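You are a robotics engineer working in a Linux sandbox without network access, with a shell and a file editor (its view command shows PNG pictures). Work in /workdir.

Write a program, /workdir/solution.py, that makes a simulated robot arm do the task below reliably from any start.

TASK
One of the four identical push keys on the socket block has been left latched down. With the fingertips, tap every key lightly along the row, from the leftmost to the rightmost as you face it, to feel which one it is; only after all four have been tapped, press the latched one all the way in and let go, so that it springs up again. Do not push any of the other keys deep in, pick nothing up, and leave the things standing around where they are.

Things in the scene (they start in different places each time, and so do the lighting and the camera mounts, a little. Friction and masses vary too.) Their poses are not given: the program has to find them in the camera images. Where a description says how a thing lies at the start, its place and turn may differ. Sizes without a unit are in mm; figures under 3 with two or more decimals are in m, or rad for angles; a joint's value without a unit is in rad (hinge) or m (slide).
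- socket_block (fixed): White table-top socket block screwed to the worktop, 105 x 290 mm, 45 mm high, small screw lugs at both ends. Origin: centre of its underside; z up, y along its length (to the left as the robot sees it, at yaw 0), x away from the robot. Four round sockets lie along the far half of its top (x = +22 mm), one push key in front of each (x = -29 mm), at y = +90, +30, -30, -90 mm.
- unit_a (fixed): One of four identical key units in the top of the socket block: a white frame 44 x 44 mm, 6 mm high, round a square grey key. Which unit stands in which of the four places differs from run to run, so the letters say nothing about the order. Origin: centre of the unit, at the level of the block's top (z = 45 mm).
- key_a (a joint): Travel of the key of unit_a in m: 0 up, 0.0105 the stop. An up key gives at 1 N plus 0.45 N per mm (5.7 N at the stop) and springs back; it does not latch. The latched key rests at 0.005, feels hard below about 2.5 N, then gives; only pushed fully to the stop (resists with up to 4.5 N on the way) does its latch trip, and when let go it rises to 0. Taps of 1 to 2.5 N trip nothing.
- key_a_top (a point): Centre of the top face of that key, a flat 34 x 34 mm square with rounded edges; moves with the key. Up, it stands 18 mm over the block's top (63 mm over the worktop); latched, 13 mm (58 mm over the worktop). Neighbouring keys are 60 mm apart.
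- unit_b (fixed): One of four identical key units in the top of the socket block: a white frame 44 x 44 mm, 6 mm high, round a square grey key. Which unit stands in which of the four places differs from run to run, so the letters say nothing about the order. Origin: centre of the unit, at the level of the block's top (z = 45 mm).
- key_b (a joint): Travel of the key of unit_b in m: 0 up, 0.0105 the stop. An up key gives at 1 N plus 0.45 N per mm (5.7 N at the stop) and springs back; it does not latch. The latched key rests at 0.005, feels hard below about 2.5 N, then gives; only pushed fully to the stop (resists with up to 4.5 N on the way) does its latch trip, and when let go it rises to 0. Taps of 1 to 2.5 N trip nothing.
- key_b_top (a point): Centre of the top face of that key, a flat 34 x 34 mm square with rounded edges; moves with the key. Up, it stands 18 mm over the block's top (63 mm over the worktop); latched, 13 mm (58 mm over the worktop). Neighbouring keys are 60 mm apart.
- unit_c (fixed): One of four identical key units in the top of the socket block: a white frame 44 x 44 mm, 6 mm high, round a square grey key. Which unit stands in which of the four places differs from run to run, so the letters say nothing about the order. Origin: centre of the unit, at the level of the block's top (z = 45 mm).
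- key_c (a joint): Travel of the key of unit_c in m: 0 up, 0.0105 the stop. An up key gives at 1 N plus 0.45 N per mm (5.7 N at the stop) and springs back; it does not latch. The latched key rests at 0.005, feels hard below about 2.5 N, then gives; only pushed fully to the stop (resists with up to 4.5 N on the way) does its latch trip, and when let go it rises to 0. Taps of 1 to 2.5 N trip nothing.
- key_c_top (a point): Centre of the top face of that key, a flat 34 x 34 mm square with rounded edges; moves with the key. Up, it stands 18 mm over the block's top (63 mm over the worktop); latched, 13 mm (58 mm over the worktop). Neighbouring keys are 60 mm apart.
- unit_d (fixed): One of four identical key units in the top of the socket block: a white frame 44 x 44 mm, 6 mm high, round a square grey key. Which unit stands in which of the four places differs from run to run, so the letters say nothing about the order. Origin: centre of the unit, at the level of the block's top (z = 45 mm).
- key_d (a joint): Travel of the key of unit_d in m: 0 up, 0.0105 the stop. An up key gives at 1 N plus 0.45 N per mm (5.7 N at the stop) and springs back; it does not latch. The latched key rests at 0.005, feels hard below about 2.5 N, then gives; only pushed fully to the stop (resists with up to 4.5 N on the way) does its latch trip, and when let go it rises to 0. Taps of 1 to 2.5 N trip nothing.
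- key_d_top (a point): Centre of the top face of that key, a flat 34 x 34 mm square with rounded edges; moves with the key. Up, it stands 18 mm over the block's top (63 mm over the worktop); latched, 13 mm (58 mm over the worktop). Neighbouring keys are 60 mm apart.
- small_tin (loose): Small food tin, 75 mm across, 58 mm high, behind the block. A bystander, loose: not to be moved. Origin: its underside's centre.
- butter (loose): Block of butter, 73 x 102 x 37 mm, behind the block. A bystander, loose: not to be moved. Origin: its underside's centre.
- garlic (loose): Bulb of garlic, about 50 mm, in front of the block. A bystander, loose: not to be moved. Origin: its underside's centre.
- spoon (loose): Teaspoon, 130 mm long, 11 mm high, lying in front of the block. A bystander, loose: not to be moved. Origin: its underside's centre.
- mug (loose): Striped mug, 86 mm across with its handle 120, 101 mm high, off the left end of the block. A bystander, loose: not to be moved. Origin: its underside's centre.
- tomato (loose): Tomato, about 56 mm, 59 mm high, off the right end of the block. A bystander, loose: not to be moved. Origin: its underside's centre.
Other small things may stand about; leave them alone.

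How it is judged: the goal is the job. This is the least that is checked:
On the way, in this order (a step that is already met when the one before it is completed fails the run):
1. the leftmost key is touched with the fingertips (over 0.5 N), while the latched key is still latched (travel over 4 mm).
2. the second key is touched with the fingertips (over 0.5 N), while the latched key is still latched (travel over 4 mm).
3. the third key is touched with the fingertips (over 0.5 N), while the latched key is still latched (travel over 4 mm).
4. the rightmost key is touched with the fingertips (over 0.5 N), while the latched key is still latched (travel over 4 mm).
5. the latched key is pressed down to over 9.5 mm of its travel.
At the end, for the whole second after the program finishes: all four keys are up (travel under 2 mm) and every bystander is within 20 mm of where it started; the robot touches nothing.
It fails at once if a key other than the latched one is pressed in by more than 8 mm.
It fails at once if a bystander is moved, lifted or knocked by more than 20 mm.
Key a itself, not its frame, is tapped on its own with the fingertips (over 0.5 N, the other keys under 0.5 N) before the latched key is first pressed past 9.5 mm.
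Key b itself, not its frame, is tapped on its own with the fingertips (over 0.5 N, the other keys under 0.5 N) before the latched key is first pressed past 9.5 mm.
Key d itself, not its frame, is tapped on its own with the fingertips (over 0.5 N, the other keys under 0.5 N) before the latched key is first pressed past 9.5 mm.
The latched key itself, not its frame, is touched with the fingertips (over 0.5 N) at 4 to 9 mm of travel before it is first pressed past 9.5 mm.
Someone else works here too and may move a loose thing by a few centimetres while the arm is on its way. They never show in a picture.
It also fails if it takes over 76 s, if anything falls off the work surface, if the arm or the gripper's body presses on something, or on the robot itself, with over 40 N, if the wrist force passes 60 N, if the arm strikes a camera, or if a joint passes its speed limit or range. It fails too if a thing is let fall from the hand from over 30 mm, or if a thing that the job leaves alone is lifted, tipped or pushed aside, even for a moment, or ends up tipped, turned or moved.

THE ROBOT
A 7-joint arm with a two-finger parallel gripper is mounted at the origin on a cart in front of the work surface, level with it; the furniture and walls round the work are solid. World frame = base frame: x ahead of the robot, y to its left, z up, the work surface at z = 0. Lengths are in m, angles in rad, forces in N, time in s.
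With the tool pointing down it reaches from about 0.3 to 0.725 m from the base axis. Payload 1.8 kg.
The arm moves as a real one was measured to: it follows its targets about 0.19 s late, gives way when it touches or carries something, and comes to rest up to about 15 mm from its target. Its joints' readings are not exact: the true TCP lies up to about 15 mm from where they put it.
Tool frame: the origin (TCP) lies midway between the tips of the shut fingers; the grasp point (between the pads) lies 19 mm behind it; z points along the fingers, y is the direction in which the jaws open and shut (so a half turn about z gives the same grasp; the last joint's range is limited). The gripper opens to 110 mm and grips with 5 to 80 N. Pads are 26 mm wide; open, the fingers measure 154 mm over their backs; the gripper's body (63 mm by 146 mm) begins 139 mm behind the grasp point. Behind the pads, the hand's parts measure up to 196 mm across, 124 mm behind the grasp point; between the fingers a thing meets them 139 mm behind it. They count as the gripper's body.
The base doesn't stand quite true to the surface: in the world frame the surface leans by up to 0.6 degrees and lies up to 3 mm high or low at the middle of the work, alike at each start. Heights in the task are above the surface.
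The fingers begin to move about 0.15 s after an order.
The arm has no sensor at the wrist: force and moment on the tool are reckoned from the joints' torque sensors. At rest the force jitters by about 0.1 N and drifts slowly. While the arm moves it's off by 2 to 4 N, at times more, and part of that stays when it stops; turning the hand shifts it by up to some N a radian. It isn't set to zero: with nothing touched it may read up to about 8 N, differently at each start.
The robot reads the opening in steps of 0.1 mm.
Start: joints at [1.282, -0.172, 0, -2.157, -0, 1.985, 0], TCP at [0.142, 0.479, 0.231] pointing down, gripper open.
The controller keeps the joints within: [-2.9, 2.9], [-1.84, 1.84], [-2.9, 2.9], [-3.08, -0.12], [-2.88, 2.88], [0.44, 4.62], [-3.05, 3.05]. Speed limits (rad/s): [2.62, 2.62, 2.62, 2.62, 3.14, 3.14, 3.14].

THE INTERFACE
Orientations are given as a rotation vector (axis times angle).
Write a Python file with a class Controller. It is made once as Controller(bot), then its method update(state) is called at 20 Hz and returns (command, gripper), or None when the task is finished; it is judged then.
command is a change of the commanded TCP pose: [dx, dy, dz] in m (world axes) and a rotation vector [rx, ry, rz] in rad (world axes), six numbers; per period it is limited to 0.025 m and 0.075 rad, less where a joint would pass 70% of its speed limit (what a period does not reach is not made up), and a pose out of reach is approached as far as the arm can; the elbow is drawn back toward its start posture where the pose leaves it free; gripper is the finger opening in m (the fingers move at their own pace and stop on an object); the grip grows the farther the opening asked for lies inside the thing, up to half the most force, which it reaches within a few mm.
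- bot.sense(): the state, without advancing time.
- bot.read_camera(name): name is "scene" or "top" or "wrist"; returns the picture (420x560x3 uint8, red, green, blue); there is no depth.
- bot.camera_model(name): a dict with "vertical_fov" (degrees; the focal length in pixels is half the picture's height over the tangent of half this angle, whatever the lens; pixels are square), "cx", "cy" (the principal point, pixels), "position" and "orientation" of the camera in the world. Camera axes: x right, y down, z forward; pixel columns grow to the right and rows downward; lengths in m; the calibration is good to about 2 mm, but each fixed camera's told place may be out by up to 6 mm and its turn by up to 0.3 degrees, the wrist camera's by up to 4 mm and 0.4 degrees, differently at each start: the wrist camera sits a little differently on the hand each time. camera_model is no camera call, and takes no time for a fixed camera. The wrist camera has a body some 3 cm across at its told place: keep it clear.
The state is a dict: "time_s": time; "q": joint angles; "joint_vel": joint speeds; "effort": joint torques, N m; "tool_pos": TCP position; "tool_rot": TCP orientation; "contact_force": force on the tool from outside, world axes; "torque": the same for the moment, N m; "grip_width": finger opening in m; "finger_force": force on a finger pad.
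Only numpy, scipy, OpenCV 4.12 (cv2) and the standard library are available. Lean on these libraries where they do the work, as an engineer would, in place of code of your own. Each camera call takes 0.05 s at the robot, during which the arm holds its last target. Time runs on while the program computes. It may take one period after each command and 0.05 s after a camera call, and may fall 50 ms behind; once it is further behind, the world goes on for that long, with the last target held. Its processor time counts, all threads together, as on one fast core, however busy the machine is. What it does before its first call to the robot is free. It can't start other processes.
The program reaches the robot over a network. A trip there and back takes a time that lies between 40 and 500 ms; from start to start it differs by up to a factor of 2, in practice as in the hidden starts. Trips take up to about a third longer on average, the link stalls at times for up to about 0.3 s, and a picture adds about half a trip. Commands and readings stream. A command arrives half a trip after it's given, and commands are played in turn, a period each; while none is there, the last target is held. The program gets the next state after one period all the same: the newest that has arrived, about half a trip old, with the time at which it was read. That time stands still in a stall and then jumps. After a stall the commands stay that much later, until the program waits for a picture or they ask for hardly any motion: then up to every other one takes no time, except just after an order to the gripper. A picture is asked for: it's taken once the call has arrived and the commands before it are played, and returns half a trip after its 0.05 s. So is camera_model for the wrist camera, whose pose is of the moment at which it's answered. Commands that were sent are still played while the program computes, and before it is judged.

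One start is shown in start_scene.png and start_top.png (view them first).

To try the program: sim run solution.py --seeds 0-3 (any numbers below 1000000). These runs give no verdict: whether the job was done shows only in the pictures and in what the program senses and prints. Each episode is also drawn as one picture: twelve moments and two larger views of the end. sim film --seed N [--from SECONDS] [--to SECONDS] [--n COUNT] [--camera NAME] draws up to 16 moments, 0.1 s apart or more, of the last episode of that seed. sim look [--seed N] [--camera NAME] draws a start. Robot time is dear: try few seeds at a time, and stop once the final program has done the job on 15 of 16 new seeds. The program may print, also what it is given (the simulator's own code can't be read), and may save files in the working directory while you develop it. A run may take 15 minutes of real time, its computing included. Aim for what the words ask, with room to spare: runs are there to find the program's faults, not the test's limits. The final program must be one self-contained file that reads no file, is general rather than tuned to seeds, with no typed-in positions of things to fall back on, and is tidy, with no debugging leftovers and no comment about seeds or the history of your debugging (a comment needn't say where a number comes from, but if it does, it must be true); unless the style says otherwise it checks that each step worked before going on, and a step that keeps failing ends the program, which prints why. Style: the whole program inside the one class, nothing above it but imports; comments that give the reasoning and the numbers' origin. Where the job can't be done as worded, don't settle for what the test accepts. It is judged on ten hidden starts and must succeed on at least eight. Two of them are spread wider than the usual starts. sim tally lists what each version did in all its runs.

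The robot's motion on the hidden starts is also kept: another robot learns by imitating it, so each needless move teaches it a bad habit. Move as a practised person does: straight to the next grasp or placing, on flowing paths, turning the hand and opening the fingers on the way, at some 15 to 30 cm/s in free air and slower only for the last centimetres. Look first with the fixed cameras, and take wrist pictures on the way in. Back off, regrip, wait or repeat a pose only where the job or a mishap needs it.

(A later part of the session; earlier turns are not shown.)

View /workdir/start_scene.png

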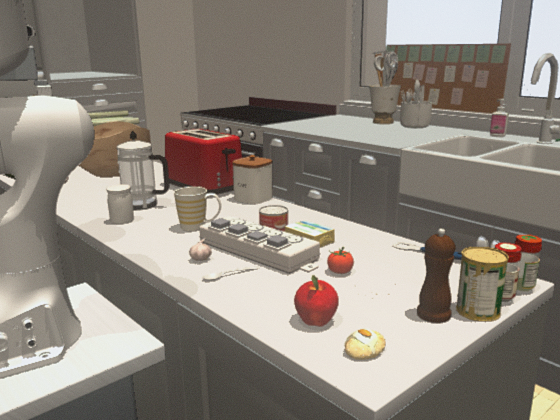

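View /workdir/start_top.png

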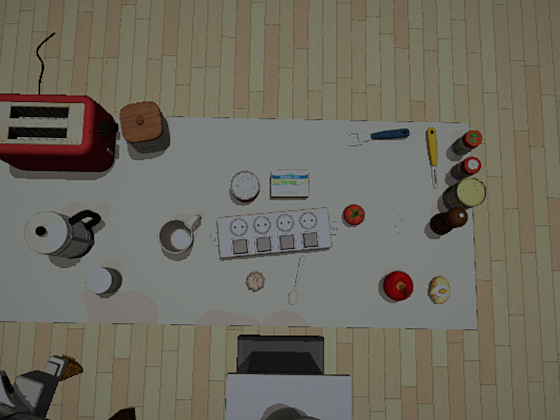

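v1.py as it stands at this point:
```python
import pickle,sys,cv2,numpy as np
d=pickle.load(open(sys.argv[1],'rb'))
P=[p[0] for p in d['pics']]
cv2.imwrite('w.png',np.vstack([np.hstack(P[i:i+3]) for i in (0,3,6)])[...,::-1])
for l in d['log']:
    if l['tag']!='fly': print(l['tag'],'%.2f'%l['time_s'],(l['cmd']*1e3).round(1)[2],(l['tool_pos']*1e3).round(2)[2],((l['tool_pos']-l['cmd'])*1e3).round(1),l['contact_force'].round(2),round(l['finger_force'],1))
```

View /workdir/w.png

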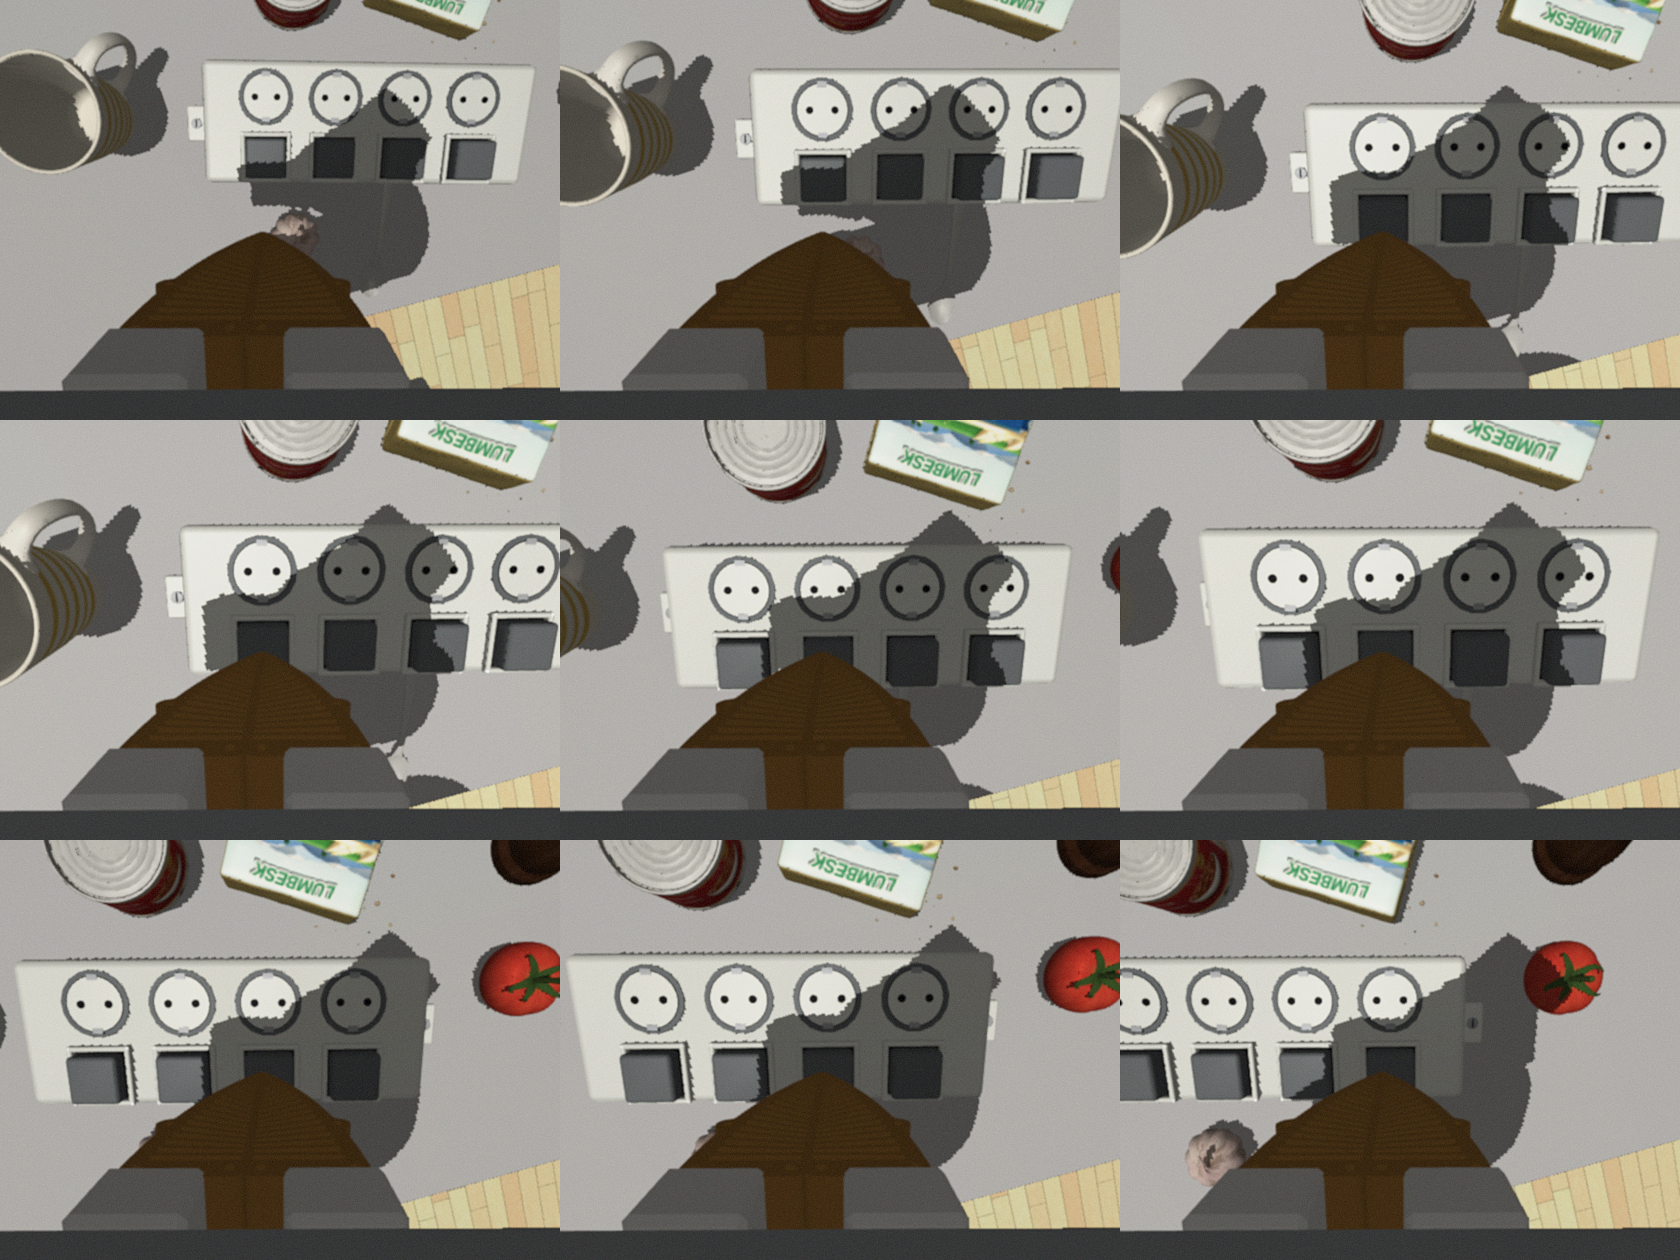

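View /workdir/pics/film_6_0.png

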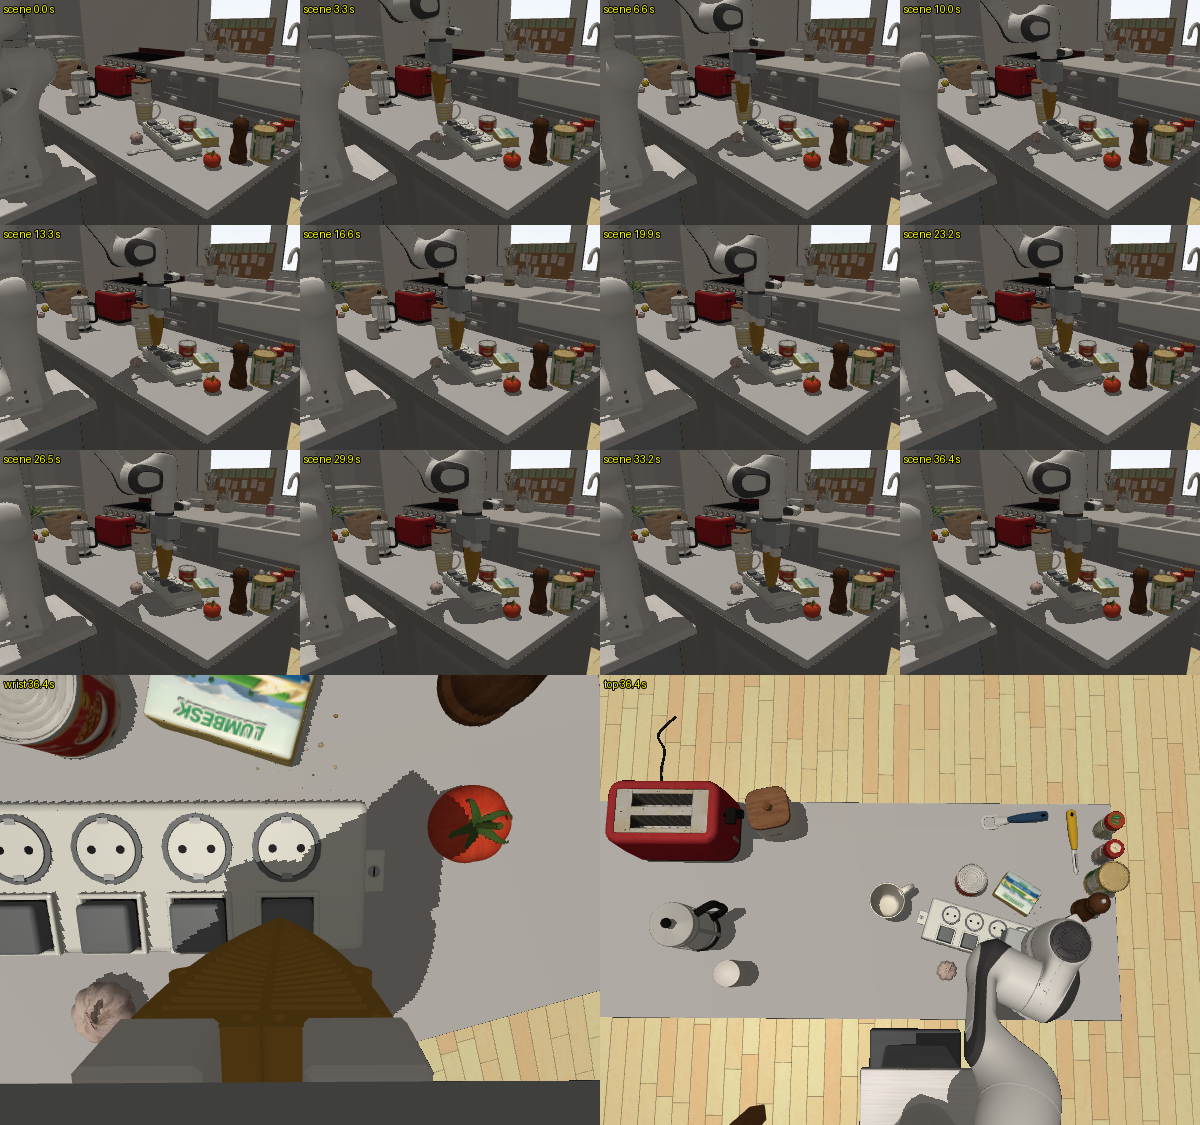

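```bash
cd /workdir; cat > v2.py <<'E'
import pickle,sys,cv2,numpy as np
from scipy.spatial.transform import Rotation as R
for f in sys.argv[1:]:
  d=pickle.load(open(f,'rb'));L=d['log']
  for i,l in enumerate(L):
    if l['tag']=='fly' and i%4==0 or (l['tag']!='fly' and (l['finger_force']>0 and l['tag'][:2]!='up' or L[min(i+1,len(L)-1)]['tag']!=l['tag'])): print(l['tag'],'%.2f'%l['time_s'],(l['cmd']*1e3).round(1)[2],(l['tool_pos']*1e3).round(2)[2],((l['tool_pos']-l['cmd'])*1e3).round(1),l['contact_force'].round(1)[2],round(l['finger_force'],3),round(l['grip_width'],4),np.degrees(R.from_rotvec(l['tool_rot']).apply([0,0,1])[:2]).round(1))
E
python3 v2.py data/p1_161.pkl; python3 v1.py data/p1_161.pkl >/dev/null
```

View /workdir/w.png

```text
 0.00 230.5 230.55 [0. 0. 0.] -0.4 0.0 0.1106 [-0.  -0.1]
fly 0.54 230.2 230.6 [-1.3  1.   0.4] -0.4 0.0 0.1106 [-0.  -0.1]
fly 0.74 228.3 230.59 [-9.4  7.1  2.3] -0.4 0.0 0.1106 [-0.  -0.1]
fly 0.91 224.0 230.54 [-27.9  21.1   6.5] -0.2 0.0 0.065 [-0.  -0.1]
fly 1.16 217.1 228.1 [-51.3  39.2  11. ] 0.0 0.0 0.001 [-0.2 -0.3]
fly 1.37 208.0 222.06 [-72.4  56.1  14.1] 1.7 0.0 0.0004 [-0.6 -0.9]
fly 1.57 197.3 215.0 [-89.1  70.2  17.7] -0.9 0.0 0.0004 [-1.1 -1. ]
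fly 1.75 186.2 207.48 [-100.9   79.9   21.3] -1.0 0.0 0.0004 [-1.2 -0.9]
fly 1.97 175.6 196.65 [-97.2  76.2  21.1] 0.4 0.0 0.0004 [-1.2 -0.7]
fly 2.15 166.4 188.3 [-94.3  70.5  21.9] -1.6 0.0 0.0004 [-1.1 -0.2]
fly 2.37 159.5 178.94 [-77.7  53.   19.4] -0.8 0.0 0.0004 [-0.9  0.4]
fly 2.53 155.2 168.87 [-66.1  38.8  13.7] -1.6 0.0 0.0004 [-0.8  0.4]
fly 2.77 153.3 159.45 [-38.3  14.7   6.1] -0.2 0.0 0.0004 [-0.4 -0.1]
fly 2.97 153.0 154.68 [-18.7  -0.2   1.7] 0.6 0.0 0.0004 [-0.1 -0.6]
fly 3.17 153.0 151.86 [-8.3 -7.6 -1.1] -0.9 0.0 0.0004 [-0.2 -0.8]
fly 3.37 153.0 151.15 [-5.4 -8.5 -1.9] -0.1 0.0 0.0004 [-0.2 -0.8]
fly 4.15 152.9 151.55 [-5.4 -7.4 -1.4] -1.4 0.0 0.0004 [-0.1 -0.8]
fly 4.35 145.8 151.53 [-7.1 -7.9  5.7] -1.5 0.0 0.0004 [-0.1 -0.8]
fly 4.56 128.4 151.33 [-11.4  -9.   23. ] -1.8 0.0 0.0004 [-0.2 -0.8]
fly 4.75 115.0 147.56 [-12.8  -9.1  32.6] 1.0 0.0 0.0004 [-0.1 -0.8]
fly 4.95 113.0 133.62 [-8.3 -7.5 20.6] -0.2 0.0 0.0004 [-0.  -0.8]
fly 5.16 113.0 116.18 [-4.6 -6.6  3.2] 2.3 0.0 0.0004 [-0.2 -1.1]
fly 5.34 113.0 110.5 [-4.  -6.7 -2.5] 1.2 0.0 0.0004 [-0.3 -1.2]
over0 7.73 88.0 86.97 [-5.5 -6.7 -1. ] 0.7 0.0 0.0004 [-0.1 -1.1]
down0 10.54 65.5 70.75 [-4.1 -4.4  5.2] 1.5 0.312 0.0004 [-0.4 -0.8]
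down0 10.59 65.0 70.41 [-4.  -4.4  5.4] 1.8 0.427 0.0004 [-0.4 -0.8]
down0 10.66 64.5 70.09 [-4.  -4.4  5.6] 1.7 0.484 0.0004 [-0.4 -0.8]
down0 10.70 64.0 69.94 [-4.1 -4.4  5.9] 1.6 0.51 0.0004 [-0.4 -0.8]
down0 10.75 63.5 69.83 [-4.  -4.4  6.3] 1.9 0.54 0.0004 [-0.4 -0.8]
down0 10.80 63.0 69.63 [-4.  -4.4  6.6] 2.2 0.577 0.0004 [-0.4 -0.8]
down0 10.87 62.5 69.31 [-4.  -4.4  6.8] 2.5 0.64 0.0004 [-0.4 -0.8]
down0 10.92 62.0 69.07 [-4.  -4.4  7.1] 1.9 0.699 0.0004 [-0.4 -0.8]
down0 10.93 61.5 68.99 [-4.  -4.3  7.5] 1.9 0.72 0.0004 [-0.4 -0.8]
down0 10.98 61.0 68.63 [-4.  -4.3  7.6] 2.2 0.787 0.0004 [-0.4 -0.8]
down0 11.06 60.5 68.34 [-4.  -4.3  7.8] 3.7 1.778 0.0004 [-0.4 -0.8]
down0 11.08 60.0 68.34 [-4.  -4.3  8.3] 3.9 1.648 0.0004 [-0.4 -0.8]
hold0 11.13 60.0 68.32 [-3.9 -4.3  8.3] 3.4 1.76 0.0004 [-0.4 -0.8]
hold0 11.21 60.0 68.29 [-4.  -4.4  8.3] 3.7 1.758 0.0004 [-0.4 -0.8]
hold0 11.27 60.0 68.3 [-3.9 -4.3  8.3] 3.5 1.781 0.0004 [-0.4 -0.8]
hold0 11.30 60.0 68.3 [-3.9 -4.3  8.3] 3.6 1.835 0.0004 [-0.4 -0.8]
hold0 11.35 60.0 68.27 [-3.9 -4.3  8.3] 3.9 1.983 0.0004 [-0.4 -0.8]
hold0 11.41 60.0 68.19 [-3.9 -4.3  8.2] 4.5 2.182 0.0004 [-0.4 -0.8]
hold0 11.46 60.0 68.22 [-3.9 -4.3  8.2] 4.8 2.259 0.0004 [-0.4 -0.8]
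hold0 11.50 60.0 68.2 [-3.9 -4.3  8.2] 4.8 2.253 0.0004 [-0.4 -0.8]
hold0 11.56 60.0 68.21 [-3.9 -4.3  8.2] 4.7 2.257 0.0004 [-0.4 -0.8]
hold0 11.61 60.0 68.18 [-3.9 -4.3  8.2] 4.7 2.268 0.0004 [-0.4 -0.8]
hold0 11.67 60.0 68.17 [-3.9 -4.3  8.2] 4.6 2.28 0.0004 [-0.5 -0.7]
hold0 11.71 60.0 68.17 [-3.9 -4.3  8.2] 4.6 2.282 0.0004 [-0.5 -0.7]
hold0 11.76 60.0 68.17 [-3.9 -4.3  8.2] 4.5 2.284 0.0004 [-0.5 -0.7]
hold0 11.78 60.0 68.15 [-4.  -4.3  8.2] 4.5 2.292 0.0004 [-0.5 -0.7]
hold0 11.83 60.0 68.2 [-3.9 -4.3  8.2] 4.6 2.293 0.0004 [-0.5 -0.7]
hold0 11.85 60.0 68.16 [-3.9 -4.3  8.2] 4.6 2.299 0.0004 [-0.5 -0.7]
hold0 11.90 60.0 68.15 [-4.  -4.3  8.1] 4.5 2.301 0.0004 [-0.5 -0.7]
hold0 11.97 60.0 68.17 [-4.  -4.3  8.2] 4.5 2.309 0.0004 [-0.5 -0.7]
hold0 12.00 60.0 68.18 [-3.9 -4.3  8.2] 4.5 2.314 0.0004 [-0.5 -0.7]
hold0 12.05 60.0 68.17 [-3.9 -4.3  8.2] 4.6 2.317 0.0004 [-0.5 -0.7]
up0 13.47 88.0 69.02 [ -3.5  -3.9 -19. ] 2.1 0.713 0.0004 [-0.4 -0.6]
over1 13.51 88.0 69.71 [ -3.   -3.5 -18.3] 2.3 0.559 0.0004 [-0.3 -0.6]
over1 15.18 88.0 81.8 [ 8.4 -0.1 -6.2] -0.1 0.0 0.0004 [ 0.6 -0.4]
down1 18.62 60.0 65.89 [-2.6 -1.8  5.9] 0.7 0.001 0.0004 [-0.5 -0.6]
down1 18.68 59.5 65.39 [-2.5 -1.8  5.9] 2.0 0.607 0.0004 [-0.5 -0.6]
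down1 18.73 59.0 65.22 [-2.5 -1.8  6.2] 2.6 0.993 0.0004 [-0.5 -0.6]
down1 18.78 58.5 65.21 [-2.5 -1.8  6.7] 2.6 0.937 0.0004 [-0.5 -0.6]
down1 18.82 58.0 65.2 [-2.5 -1.8  7.2] 2.6 0.981 0.0004 [-0.5 -0.6]
down1 18.87 57.5 65.19 [-2.5 -1.9  7.7] 2.8 0.99 0.0004 [-0.5 -0.6]
down1 18.93 57.0 65.15 [-2.5 -1.8  8.1] 3.3 1.091 0.0004 [-0.5 -0.6]
hold1 18.99 57.0 65.07 [-2.5 -1.8  8.1] 3.4 1.114 0.0004 [-0.5 -0.6]
hold1 19.04 57.0 64.95 [-2.5 -1.8  7.9] 2.9 1.142 0.0004 [-0.5 -0.5]
hold1 19.08 57.0 64.74 [-2.5 -1.9  7.7] 3.2 1.173 0.0004 [-0.5 -0.5]
hold1 19.12 57.0 64.64 [-2.5 -1.8  7.6] 3.2 1.204 0.0004 [-0.5 -0.5]
hold1 19.16 57.0 64.41 [-2.5 -1.8  7.4] 3.5 1.248 0.0004 [-0.5 -0.5]
hold1 19.23 57.0 64.04 [-2.5 -1.8  7. ] 3.9 1.329 0.0004 [-0.5 -0.5]
hold1 19.27 57.0 63.67 [-2.5 -1.8  6.7] 3.5 1.392 0.0004 [-0.5 -0.5]
hold1 19.32 57.0 63.43 [-2.5 -1.8  6.4] 3.6 1.438 0.0004 [-0.5 -0.5]
hold1 19.37 57.0 63.25 [-2.5 -1.8  6.2] 3.3 1.475 0.0004 [-0.4 -0.5]
hold1 19.42 57.0 63.13 [-2.5 -1.8  6.1] 3.2 1.492 0.0004 [-0.5 -0.5]
hold1 19.49 57.0 63.07 [-2.5 -1.8  6.1] 3.5 1.494 0.0004 [-0.5 -0.5]
hold1 19.53 57.0 63.05 [-2.5 -1.8  6.1] 3.3 1.495 0.0004 [-0.5 -0.5]
hold1 19.58 57.0 63.07 [-2.5 -1.8  6.1] 3.4 1.495 0.0004 [-0.5 -0.5]
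hold1 19.63 57.0 63.08 [-2.5 -1.8  6.1] 3.3 1.494 0.0004 [-0.5 -0.5]
hold1 19.68 57.0 63.05 [-2.5 -1.8  6. ] 3.4 1.495 0.0004 [-0.5 -0.5]
hold1 19.73 57.0 63.1 [-2.5 -1.8  6.1] 3.4 1.495 0.0004 [-0.5 -0.5]
hold1 19.77 57.0 63.08 [-2.5 -1.8  6.1] 3.2 1.495 0.0004 [-0.5 -0.5]
hold1 19.82 57.0 63.06 [-2.5 -1.8  6.1] 3.3 1.495 0.0004 [-0.5 -0.5]
hold1 19.88 57.0 63.09 [-2.5 -1.8  6.1] 3.2 1.495 0.0004 [-0.5 -0.5]
hold1 19.92 57.0 63.04 [-2.5 -1.8  6. ] 3.3 1.495 0.0004 [-0.5 -0.5]
up1 21.23 88.0 65.37 [ -1.5  -1.4 -22.6] 0.7 0.83 0.0004 [-0.2 -0.4]
over2 22.98 88.0 81.55 [ 2.9 -2.  -6.4] 0.8 0.0 0.0004 [ 0.6 -0.3]
down2 27.83 66.5 70.38 [-2.6 -1.1  3.9] 0.3 0.043 0.0004 [-0.6 -0.4]
down2 27.88 66.2 70.2 [-2.6 -1.1  4. ] 0.3 0.239 0.0004 [-0.6 -0.4]
down2 27.93 66.0 70.14 [-2.5 -1.1  4.1] 0.3 0.353 0.0004 [-0.6 -0.4]
down2 27.98 65.7 70.12 [-2.5 -1.1  4.4] 0.5 0.354 0.0004 [-0.6 -0.4]
down2 28.03 65.5 70.14 [-2.5 -1.1  4.6] 0.5 0.355 0.0004 [-0.6 -0.4]
down2 28.08 65.2 70.09 [-2.5 -1.1  4.8] 0.5 0.358 0.0004 [-0.6 -0.4]
down2 28.12 65.0 70.03 [-2.6 -1.1  5. ] 0.5 0.366 0.0004 [-0.6 -0.4]
down2 28.18 64.7 69.95 [-2.5 -1.1  5.2] 0.3 0.385 0.0004 [-0.6 -0.4]
down2 28.23 64.5 69.82 [-2.5 -1.1  5.3] -0.0 0.417 0.0004 [-0.6 -0.4]
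down2 28.26 64.2 69.77 [-2.5 -1.1  5.5] 0.4 0.434 0.0004 [-0.5 -0.4]
down2 28.31 64.0 69.54 [-2.6 -1.1  5.5] 0.4 0.47 0.0004 [-0.6 -0.4]
down2 28.35 63.7 69.42 [-2.5 -1.1  5.7] 0.7 0.501 0.0004 [-0.5 -0.4]
down2 28.44 63.5 69.1 [-2.5 -1.1  5.6] 0.9 0.568 0.0004 [-0.5 -0.4]
down2 28.49 63.2 68.95 [-2.5 -1.1  5.7] 1.2 0.601 0.0004 [-0.5 -0.4]
down2 28.52 63.0 68.78 [-2.6 -1.1  5.8] 0.9 0.622 0.0004 [-0.6 -0.4]
down2 28.57 62.7 68.68 [-2.5 -1.1  5.9] 1.0 0.653 0.0004 [-0.5 -0.4]
down2 28.62 62.5 68.51 [-2.5 -1.1  6. ] 0.8 0.683 0.0004 [-0.5 -0.4]
down2 28.69 62.2 68.35 [-2.5 -1.1  6.1] 0.6 0.722 0.0004 [-0.5 -0.4]
down2 28.73 62.0 68.23 [-2.5 -1.1  6.2] 0.5 0.746 0.0004 [-0.5 -0.4]
down2 28.78 61.7 68.09 [-2.5 -1.1  6.3] 0.9 0.776 0.0004 [-0.5 -0.4]
down2 28.84 61.5 67.93 [-2.5 -1.   6.4] 0.7 0.955 0.0004 [-0.5 -0.4]
down2 28.89 61.2 67.87 [-2.5 -1.   6.6] 1.3 1.212 0.0004 [-0.5 -0.4]
down2 28.94 61.0 67.88 [-2.5 -1.   6.9] 1.0 1.2 0.0004 [-0.5 -0.4]
down2 28.98 60.7 67.87 [-2.5 -1.1  7.1] 1.1 1.195 0.0004 [-0.5 -0.4]
down2 29.03 60.5 67.87 [-2.5 -1.1  7.4] 1.3 1.241 0.0004 [-0.5 -0.4]
down2 29.08 60.2 67.79 [-2.5 -1.1  7.5] 1.6 1.324 0.0004 [-0.5 -0.4]
down2 29.14 60.0 67.81 [-2.5 -1.1  7.8] 1.5 1.435 0.0004 [-0.5 -0.4]
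down2 29.18 59.7 67.8 [-2.5 -1.1  8.1] 1.6 1.503 0.0004 [-0.5 -0.4]
down2 29.22 59.5 67.79 [-2.5 -1.1  8.3] 1.7 1.555 0.0004 [-0.5 -0.4]
down2 29.29 59.2 67.74 [-2.5 -1.1  8.5] 2.1 1.677 0.0004 [-0.5 -0.4]
down2 29.34 59.0 67.71 [-2.5 -1.1  8.7] 2.2 1.761 0.0004 [-0.5 -0.4]
down2 29.39 58.7 67.68 [-2.5 -1.1  8.9] 2.5 1.844 0.0004 [-0.5 -0.4]
down2 29.43 58.5 67.68 [-2.5 -1.1  9.2] 2.6 1.899 0.0004 [-0.5 -0.4]
down2 29.48 58.2 67.69 [-2.5 -1.   9.4] 2.7 1.982 0.0004 [-0.5 -0.4]
down2 29.54 58.0 67.68 [-2.4 -1.1  9.7] 3.1 2.093 0.0004 [-0.5 -0.4]
down2 29.58 57.7 67.66 [-2.5 -1.1  9.9] 3.2 2.162 0.0004 [-0.5 -0.4]
down2 29.63 57.5 67.64 [-2.5 -1.  10.1] 3.5 2.246 0.0004 [-0.5 -0.4]
down2 29.69 57.2 67.59 [-2.5 -1.1 10.3] 3.6 2.343 0.0004 [-0.5 -0.4]
down2 29.74 57.0 67.61 [-2.4 -1.1 10.6] 3.8 2.427 0.0004 [-0.5 -0.4]
hold2 29.79 57.0 67.58 [-2.5 -1.1 10.6] 3.9 2.511 0.0004 [-0.5 -0.4]
hold2 29.84 57.0 67.58 [-2.4 -1.1 10.6] 4.0 2.594 0.0004 [-0.5 -0.4]
hold2 29.88 57.0 67.53 [-2.5 -1.1 10.5] 4.1 2.664 0.0004 [-0.5 -0.4]
hold2 29.93 57.0 67.54 [-2.5 -1.  10.5] 4.3 2.748 0.0004 [-0.5 -0.4]
hold2 29.98 57.0 67.52 [-2.4 -1.1 10.5] 4.4 2.818 0.0004 [-0.5 -0.4]
hold2 30.02 57.0 67.48 [-2.5 -1.  10.5] 4.7 2.902 0.0004 [-0.5 -0.4]
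hold2 30.09 57.0 67.49 [-2.4 -1.  10.5] 5.1 3.014 0.0004 [-0.5 -0.4]
hold2 30.13 57.0 67.47 [-2.4 -1.  10.5] 5.2 3.082 0.0004 [-0.5 -0.4]
hold2 30.18 57.0 67.48 [-2.4 -1.1 10.5] 5.1 3.098 0.0004 [-0.5 -0.4]
hold2 30.22 57.0 67.47 [-2.4 -1.1 10.5] 5.2 3.101 0.0004 [-0.5 -0.4]
hold2 30.27 57.0 67.44 [-2.5 -1.1 10.4] 5.1 3.098 0.0004 [-0.5 -0.4]
hold2 30.35 57.0 67.47 [-2.4 -1.1 10.5] 5.2 3.102 0.0004 [-0.5 -0.4]
hold2 30.36 57.0 67.43 [-2.5 -1.1 10.4] 5.1 3.102 0.0004 [-0.5 -0.4]
hold2 30.41 57.0 67.5 [-2.4 -1.1 10.5] 5.2 3.101 0.0004 [-0.5 -0.4]
hold2 30.49 57.0 67.48 [-2.5 -1.  10.5] 5.0 3.102 0.0004 [-0.5 -0.4]
hold2 30.54 57.0 67.43 [-2.5 -1.1 10.4] 5.2 3.102 0.0004 [-0.5 -0.4]
hold2 30.59 57.0 67.47 [-2.4 -1.1 10.5] 5.1 3.101 0.0004 [-0.5 -0.4]
hold2 30.64 57.0 67.45 [-2.4 -1.1 10.5] 5.1 3.102 0.0004 [-0.5 -0.4]
hold2 30.68 57.0 67.47 [-2.4 -1.1 10.5] 5.1 3.103 0.0004 [-0.5 -0.4]
hold2 30.73 57.0 67.43 [-2.5 -1.1 10.4] 5.1 3.103 0.0004 [-0.5 -0.4]
up2 32.10 88.0 68.82 [ -1.8  -0.9 -19.2] -1.2 0.621 0.0004 [-0.3 -0.3]
over3 32.15 88.0 69.93 [ -1.3  -0.6 -18.1] -1.1 0.385 0.0004 [-0.2 -0.3]
over3 33.79 88.0 84.75 [-0.7 -2.5 -3.3] -0.7 0.0 0.0004 [ 0.7 -0.4]
down3 35.68 62.0 70.29 [-6.4 -1.7  8.3] 0.4 0.0 0.0004 [-0.6 -0.5]
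down3 35.71 61.0 69.87 [-6.3 -1.7  8.9] 1.7 0.337 0.0004 [-0.6 -0.5]
down3 35.76 60.0 69.07 [-6.3 -1.7  9.1] 2.4 0.524 0.0004 [-0.6 -0.5]
hold3 35.82 60.0 68.32 [-6.3 -1.7  8.3] 2.8 0.67 0.0004 [-0.6 -0.5]
hold3 35.87 60.0 67.88 [-6.2 -1.7  7.9] 2.9 0.768 0.0004 [-0.6 -0.5]
hold3 35.92 60.0 67.5 [-6.2 -1.7  7.5] 4.8 1.66 0.0004 [-0.6 -0.5]
hold3 35.97 60.0 67.44 [-6.1 -1.7  7.4] 5.8 1.93 0.0004 [-0.6 -0.5]
hold3 36.02 60.0 67.43 [-6.1 -1.7  7.4] 6.0 2.028 0.0004 [-0.6 -0.5]
hold3 36.08 60.0 67.42 [-6.1 -1.7  7.4] 6.0 2.023 0.0004 [-0.6 -0.5]
hold3 36.12 60.0 67.4 [-6.1 -1.7  7.4] 6.0 2.113 0.0004 [-0.6 -0.5]
hold3 36.17 60.0 67.39 [-6.1 -1.7  7.4] 6.1 2.108 0.0004 [-0.6 -0.5]
hold3 36.23 60.0 67.4 [-6.1 -1.7  7.4] 6.0 2.102 0.0004 [-0.6 -0.5]
hold3 36.27 60.0 67.39 [-6.1 -1.7  7.4] 6.1 2.116 0.0004 [-0.6 -0.5]
hold3 36.31 60.0 67.39 [-6.1 -1.7  7.4] 6.2 2.114 0.0004 [-0.6 -0.5]
hold3 36.35 60.0 67.4 [-6.2 -1.7  7.4] 6.2 2.114 0.0004 [-0.6 -0.5]
hold3 36.42 60.0 67.37 [-6.2 -1.7  7.4] 6.2 2.117 0.0004 [-0.6 -0.5]
hold3 36.48 60.0 67.4 [-6.1 -1.7  7.4] 6.0 2.123 0.0004 [-0.6 -0.5]
hold3 36.53 60.0 67.38 [-6.1 -1.7  7.4] 5.9 2.129 0.0004 [-0.6 -0.5]
hold3 36.58 60.0 67.36 [-6.2 -1.7  7.4] 5.9 2.127 0.0004 [-0.6 -0.5]
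hold3 36.62 60.0 67.36 [-6.2 -1.7  7.4] 5.9 2.13 0.0004 [-0.6 -0.5]
hold3 36.67 60.0 67.4 [-6.1 -1.7  7.4] 6.0 2.134 0.0004 [-0.6 -0.5]
hold3 36.71 60.0 67.38 [-6.2 -1.7  7.4] 6.0 2.133 0.0004 [-0.6 -0.5]
hold3 36.76 60.0 67.38 [-6.2 -1.7  7.4] 6.0 2.135 0.0004 [-0.6 -0.4]
```

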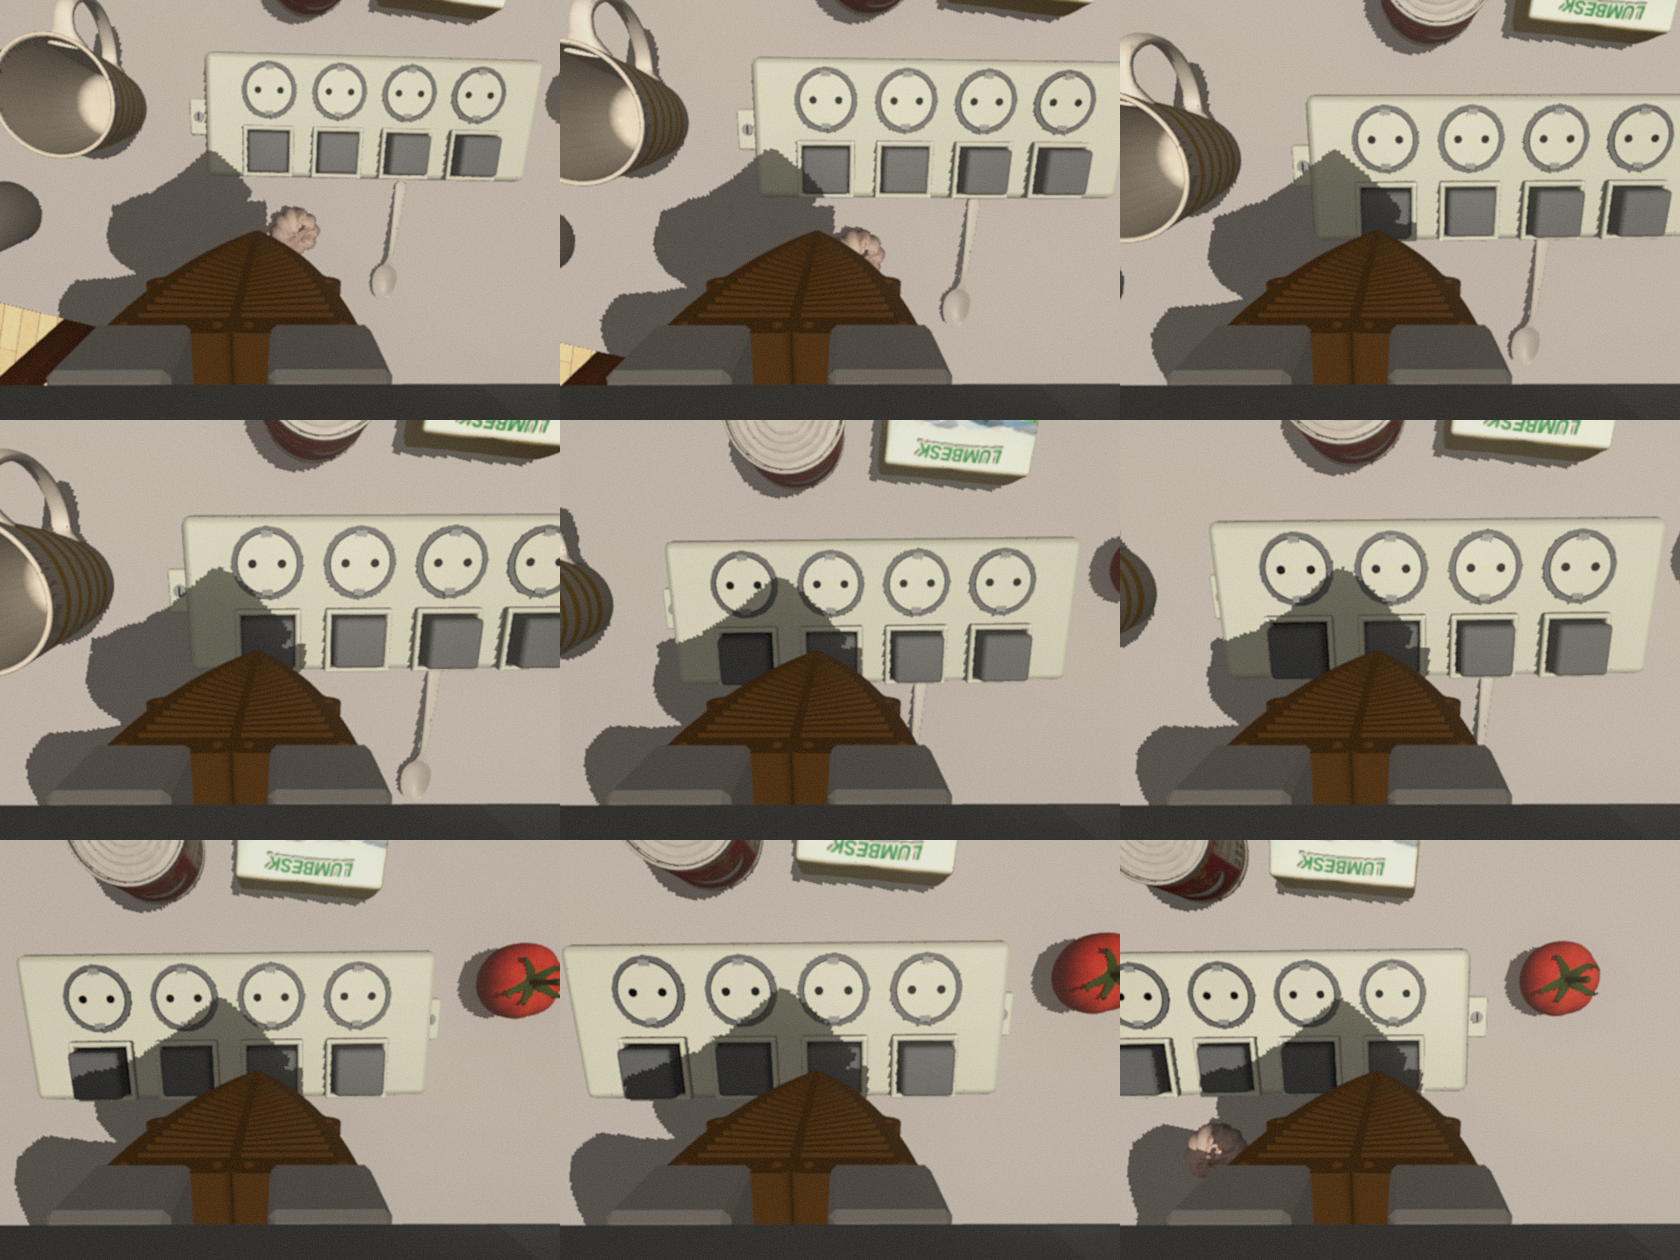

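```bash
cd /workdir; cat > v3.py <<'E'
import pickle,sys,cv2,numpy as np,time
from scipy.spatial.transform import Rotation as R
from scipy.optimize import least_squares
from scipy import ndimage as nd
def holes(img):
    g=np.log(cv2.GaussianBlur(cv2.cvtColor(img,cv2.COLOR_RGB2GRAY).astype('f4'),(0,0),.8)+8)
    k=cv2.circle(np.zeros((13,13),'u1'),(6,6),6,1,1)
    d=cv2.erode(g,k)-g
    n,lab=cv2.connectedComponents((d>.3).astype('u1'))
    return np.array(nd.center_of_mass(d,lab,range(1,n)))[:,::-1],nd.maximum(d,lab,range(1,n))
for f in sys.argv[1:]:
  d=pickle.load(open(f,'rb'));c,yaw=d['blk'];print(c,yaw)
  for img,m,st in d['pics']:
    h,s=holes(img)
    fo=210/np.tan(np.radians(m['vertical_fov'])/2);Rc=R.from_rotvec(m['orientation'])
    M=lambda w:np.array([[.022,y+e*w,0] for y in (.09,.03,-.03,-.09) for e in (1,-1)])
    def proj(p,w=.0095,k=0):
        P=Rc.inv().apply(R.from_euler('z',p[3]).apply(M(w))+p[:3]-m['position']);u=P[:,:2]/P[:,2:]
        return u*(1+k*(u**2).sum(1)[:,None])*fo+[m['cx'],m['cy']]
    p=np.r_[c[:2],.045,yaw];q=proj(p)
    best=max(((np.linalg.norm((q+a-b)[:,None]-h,axis=2).min(1).clip(0,12).sum()*-1,tuple(a-b)) for a in h for b in q if np.linalg.norm(a-b)<35))
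    D=np.linalg.norm((q+best[1])[:,None]-h,axis=2);ok=D.min(1)<12;t=h[D.argmin(1)]
    r=least_squares(lambda p:(proj(p)-t)[ok].ravel(),p)
    r2=least_squares(lambda p:(proj(p[:4],p[4],p[5])-t)[ok].ravel(),np.r_[p,.0095,0])
    print(len(h),ok.sum(),(r.x*1e3).round(1),'rms',r.fun.std().round(2),(r2.x*1e3).round(1),r2.fun.std().round(2),np.array(s)[D.argmin(1)].round(1), (st['tool_pos'][2]*1e3).round())
E
python3 v3.py data/p1_*
```

```text
[ 0.48243574 -0.14007204  0.055     ] -0.2792526803190927
11 8 [ 484.6 -145.6   50.7 -290.8] rms 0.11 [ 484.6 -145.6   51.3 -289.8    9.5   -6.1] 0.1 [1.9 1.9 2.  2.  1.9 2.3 2.4 2.2] 151.0
9 8 [ 485.2 -145.2   50.8 -284.2] rms 0.25 [ 485.3 -145.2   52.2 -282.1    9.6  -12.5] 0.2 [1.9 1.9 2.  1.7 1.9 2.2 2.4 2.4] 112.0
13 8 [ 484.8 -145.6   50.6 -282.8] rms 0.15 [ 484.9 -145.6   51.7 -281.6    9.5  -10.2] 0.04 [1.7 1.8 1.6 1.8 1.8 1.9 2.2 2.2] 87.0
12 8 [ 484.7 -145.7   50.4 -282.5] rms 0.18 [ 484.8 -145.6   51.3 -281.5    9.5   -7.3] 0.13 [1.6 1.8 1.6 1.7 1.7 1.8 2.1 2.2] 74.0
15 8 [ 483.8 -146.5   51.4 -282.6] rms 0.16 [ 483.9 -146.6   52.2 -282.1    9.5  -19.9] 0.12 [1.7 1.8 1.8 1.2 1.7 1.8 1.7 2.1] 82.0
16 8 [ 483.6 -146.1   51.3 -281.9] rms 0.17 [ 483.7 -146.1   52.  -281.5    9.5  -15. ] 0.13 [1.6 1.6 1.6 1.6 1.6 1.5 1.6 2.1] 57.0
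18 8 [ 482.8 -146.8   51.9 -282.4] rms 0.08 [ 482.7 -146.8   51.4 -282.     9.5    8.1] 0.05 [1.9 1.9 1.7 1.7 1.8 1.8 1.8 1.9] 82.0
17 8 [ 482.7 -147.    51.9 -282.7] rms 0.11 [ 482.6 -147.    51.4 -282.2    9.5    9.9] 0.06 [1.9 1.8 1.8 1.7 1.7 1.8 1.7 1.5] 76.0
14 8 [ 481.6 -147.4   50.7 -281.2] rms 0.48 [ 481.8 -147.7   53.4 -283.5    9.3  -16.8] 0.32 [1.4 2.  1.9 1.9 1.8 1.7 1.8 1.9] 85.0
14 7 [ 481.5 -147.6   51.8 -282.2] rms 0.05 [ 481.5 -147.6   51.5 -281.9    9.5    2.3] 0.02 [1.9 1.9 1.8 1.7 1.7 1.6 1.7 1.7] 67.0
[0.56483208 0.16109806 0.055     ] 0.2792526803190927
10 8 [575.6 156.6  54.2 273.9] rms 0.09 [575.6 156.6  54.4 274.1   9.5  -1.4] 0.08 [1.1 1.1 1.1 1.1 1.1 1.1 1.2 1.2] 152.0
8 8 [575.2 157.   53.6 274.5] rms 0.07 [575.3 157.1  54.  275.2   9.5  -3.6] 0.05 [1.  1.1 1.  1.  1.1 1.  1.1 1.1] 110.0
8 8 [575.1 156.7  53.4 275.9] rms 0.09 [575.2 156.7  53.9 276.5   9.5  -4.4] 0.06 [1.1 1.1 1.  1.  1.  1.  1.1 1.1] 87.0
9 8 [575.1 156.5  53.1 275.8] rms 0.31 [575.2 156.7  54.8 277.7   9.4 -12.9] 0.17 [1.  1.  0.9 0.9 0.9 1.  1.  1.1] 68.0
8 8 [574.7 156.   53.8 277. ] rms 0.06 [574.7 156.   54.2 277.2   9.5  -7.4] 0.04 [1.5 1.2 1.2 1.1 1.1 1.  1.  1. ] 82.0
9 8 [574.5 155.7  53.6 275.8] rms 0.06 [574.5 155.7  53.8 275.9   9.5  -3.4] 0.05 [1.4 1.3 1.  0.9 0.9 0.9 0.9 0.9] 63.0
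8 8 [574.1 155.   53.4 276.8] rms 0.07 [574.1 155.   53.6 276.7   9.5  -3.5] 0.06 [2.1 2.  1.6 1.4 1.2 1.  1.1 0.9] 82.0
10 8 [573.9 154.6  53.3 275.8] rms 0.06 [573.9 154.6  53.4 275.7   9.5  -1.1] 0.05 [2.1 1.9 1.5 1.4 1.1 1.  0.9 0.9] 67.0
8 8 [573.3 154.1  52.2 276.7] rms 0.22 [573.5 154.   53.6 275.4   9.4  -9.1] 0.12 [2.3 2.1 2.  2.  1.5 1.4 1.1 1.1] 85.0
7 7 [573.3 153.7  52.8 275.6] rms 0.05 [ 5.733e+02  1.537e+02  5.280e+01  2.756e+02  9.500e+00 -3.000e-01] 0.04 [2.1 2.1 2.  1.8 1.4 1.2 1.1 0.9] 67.0
```

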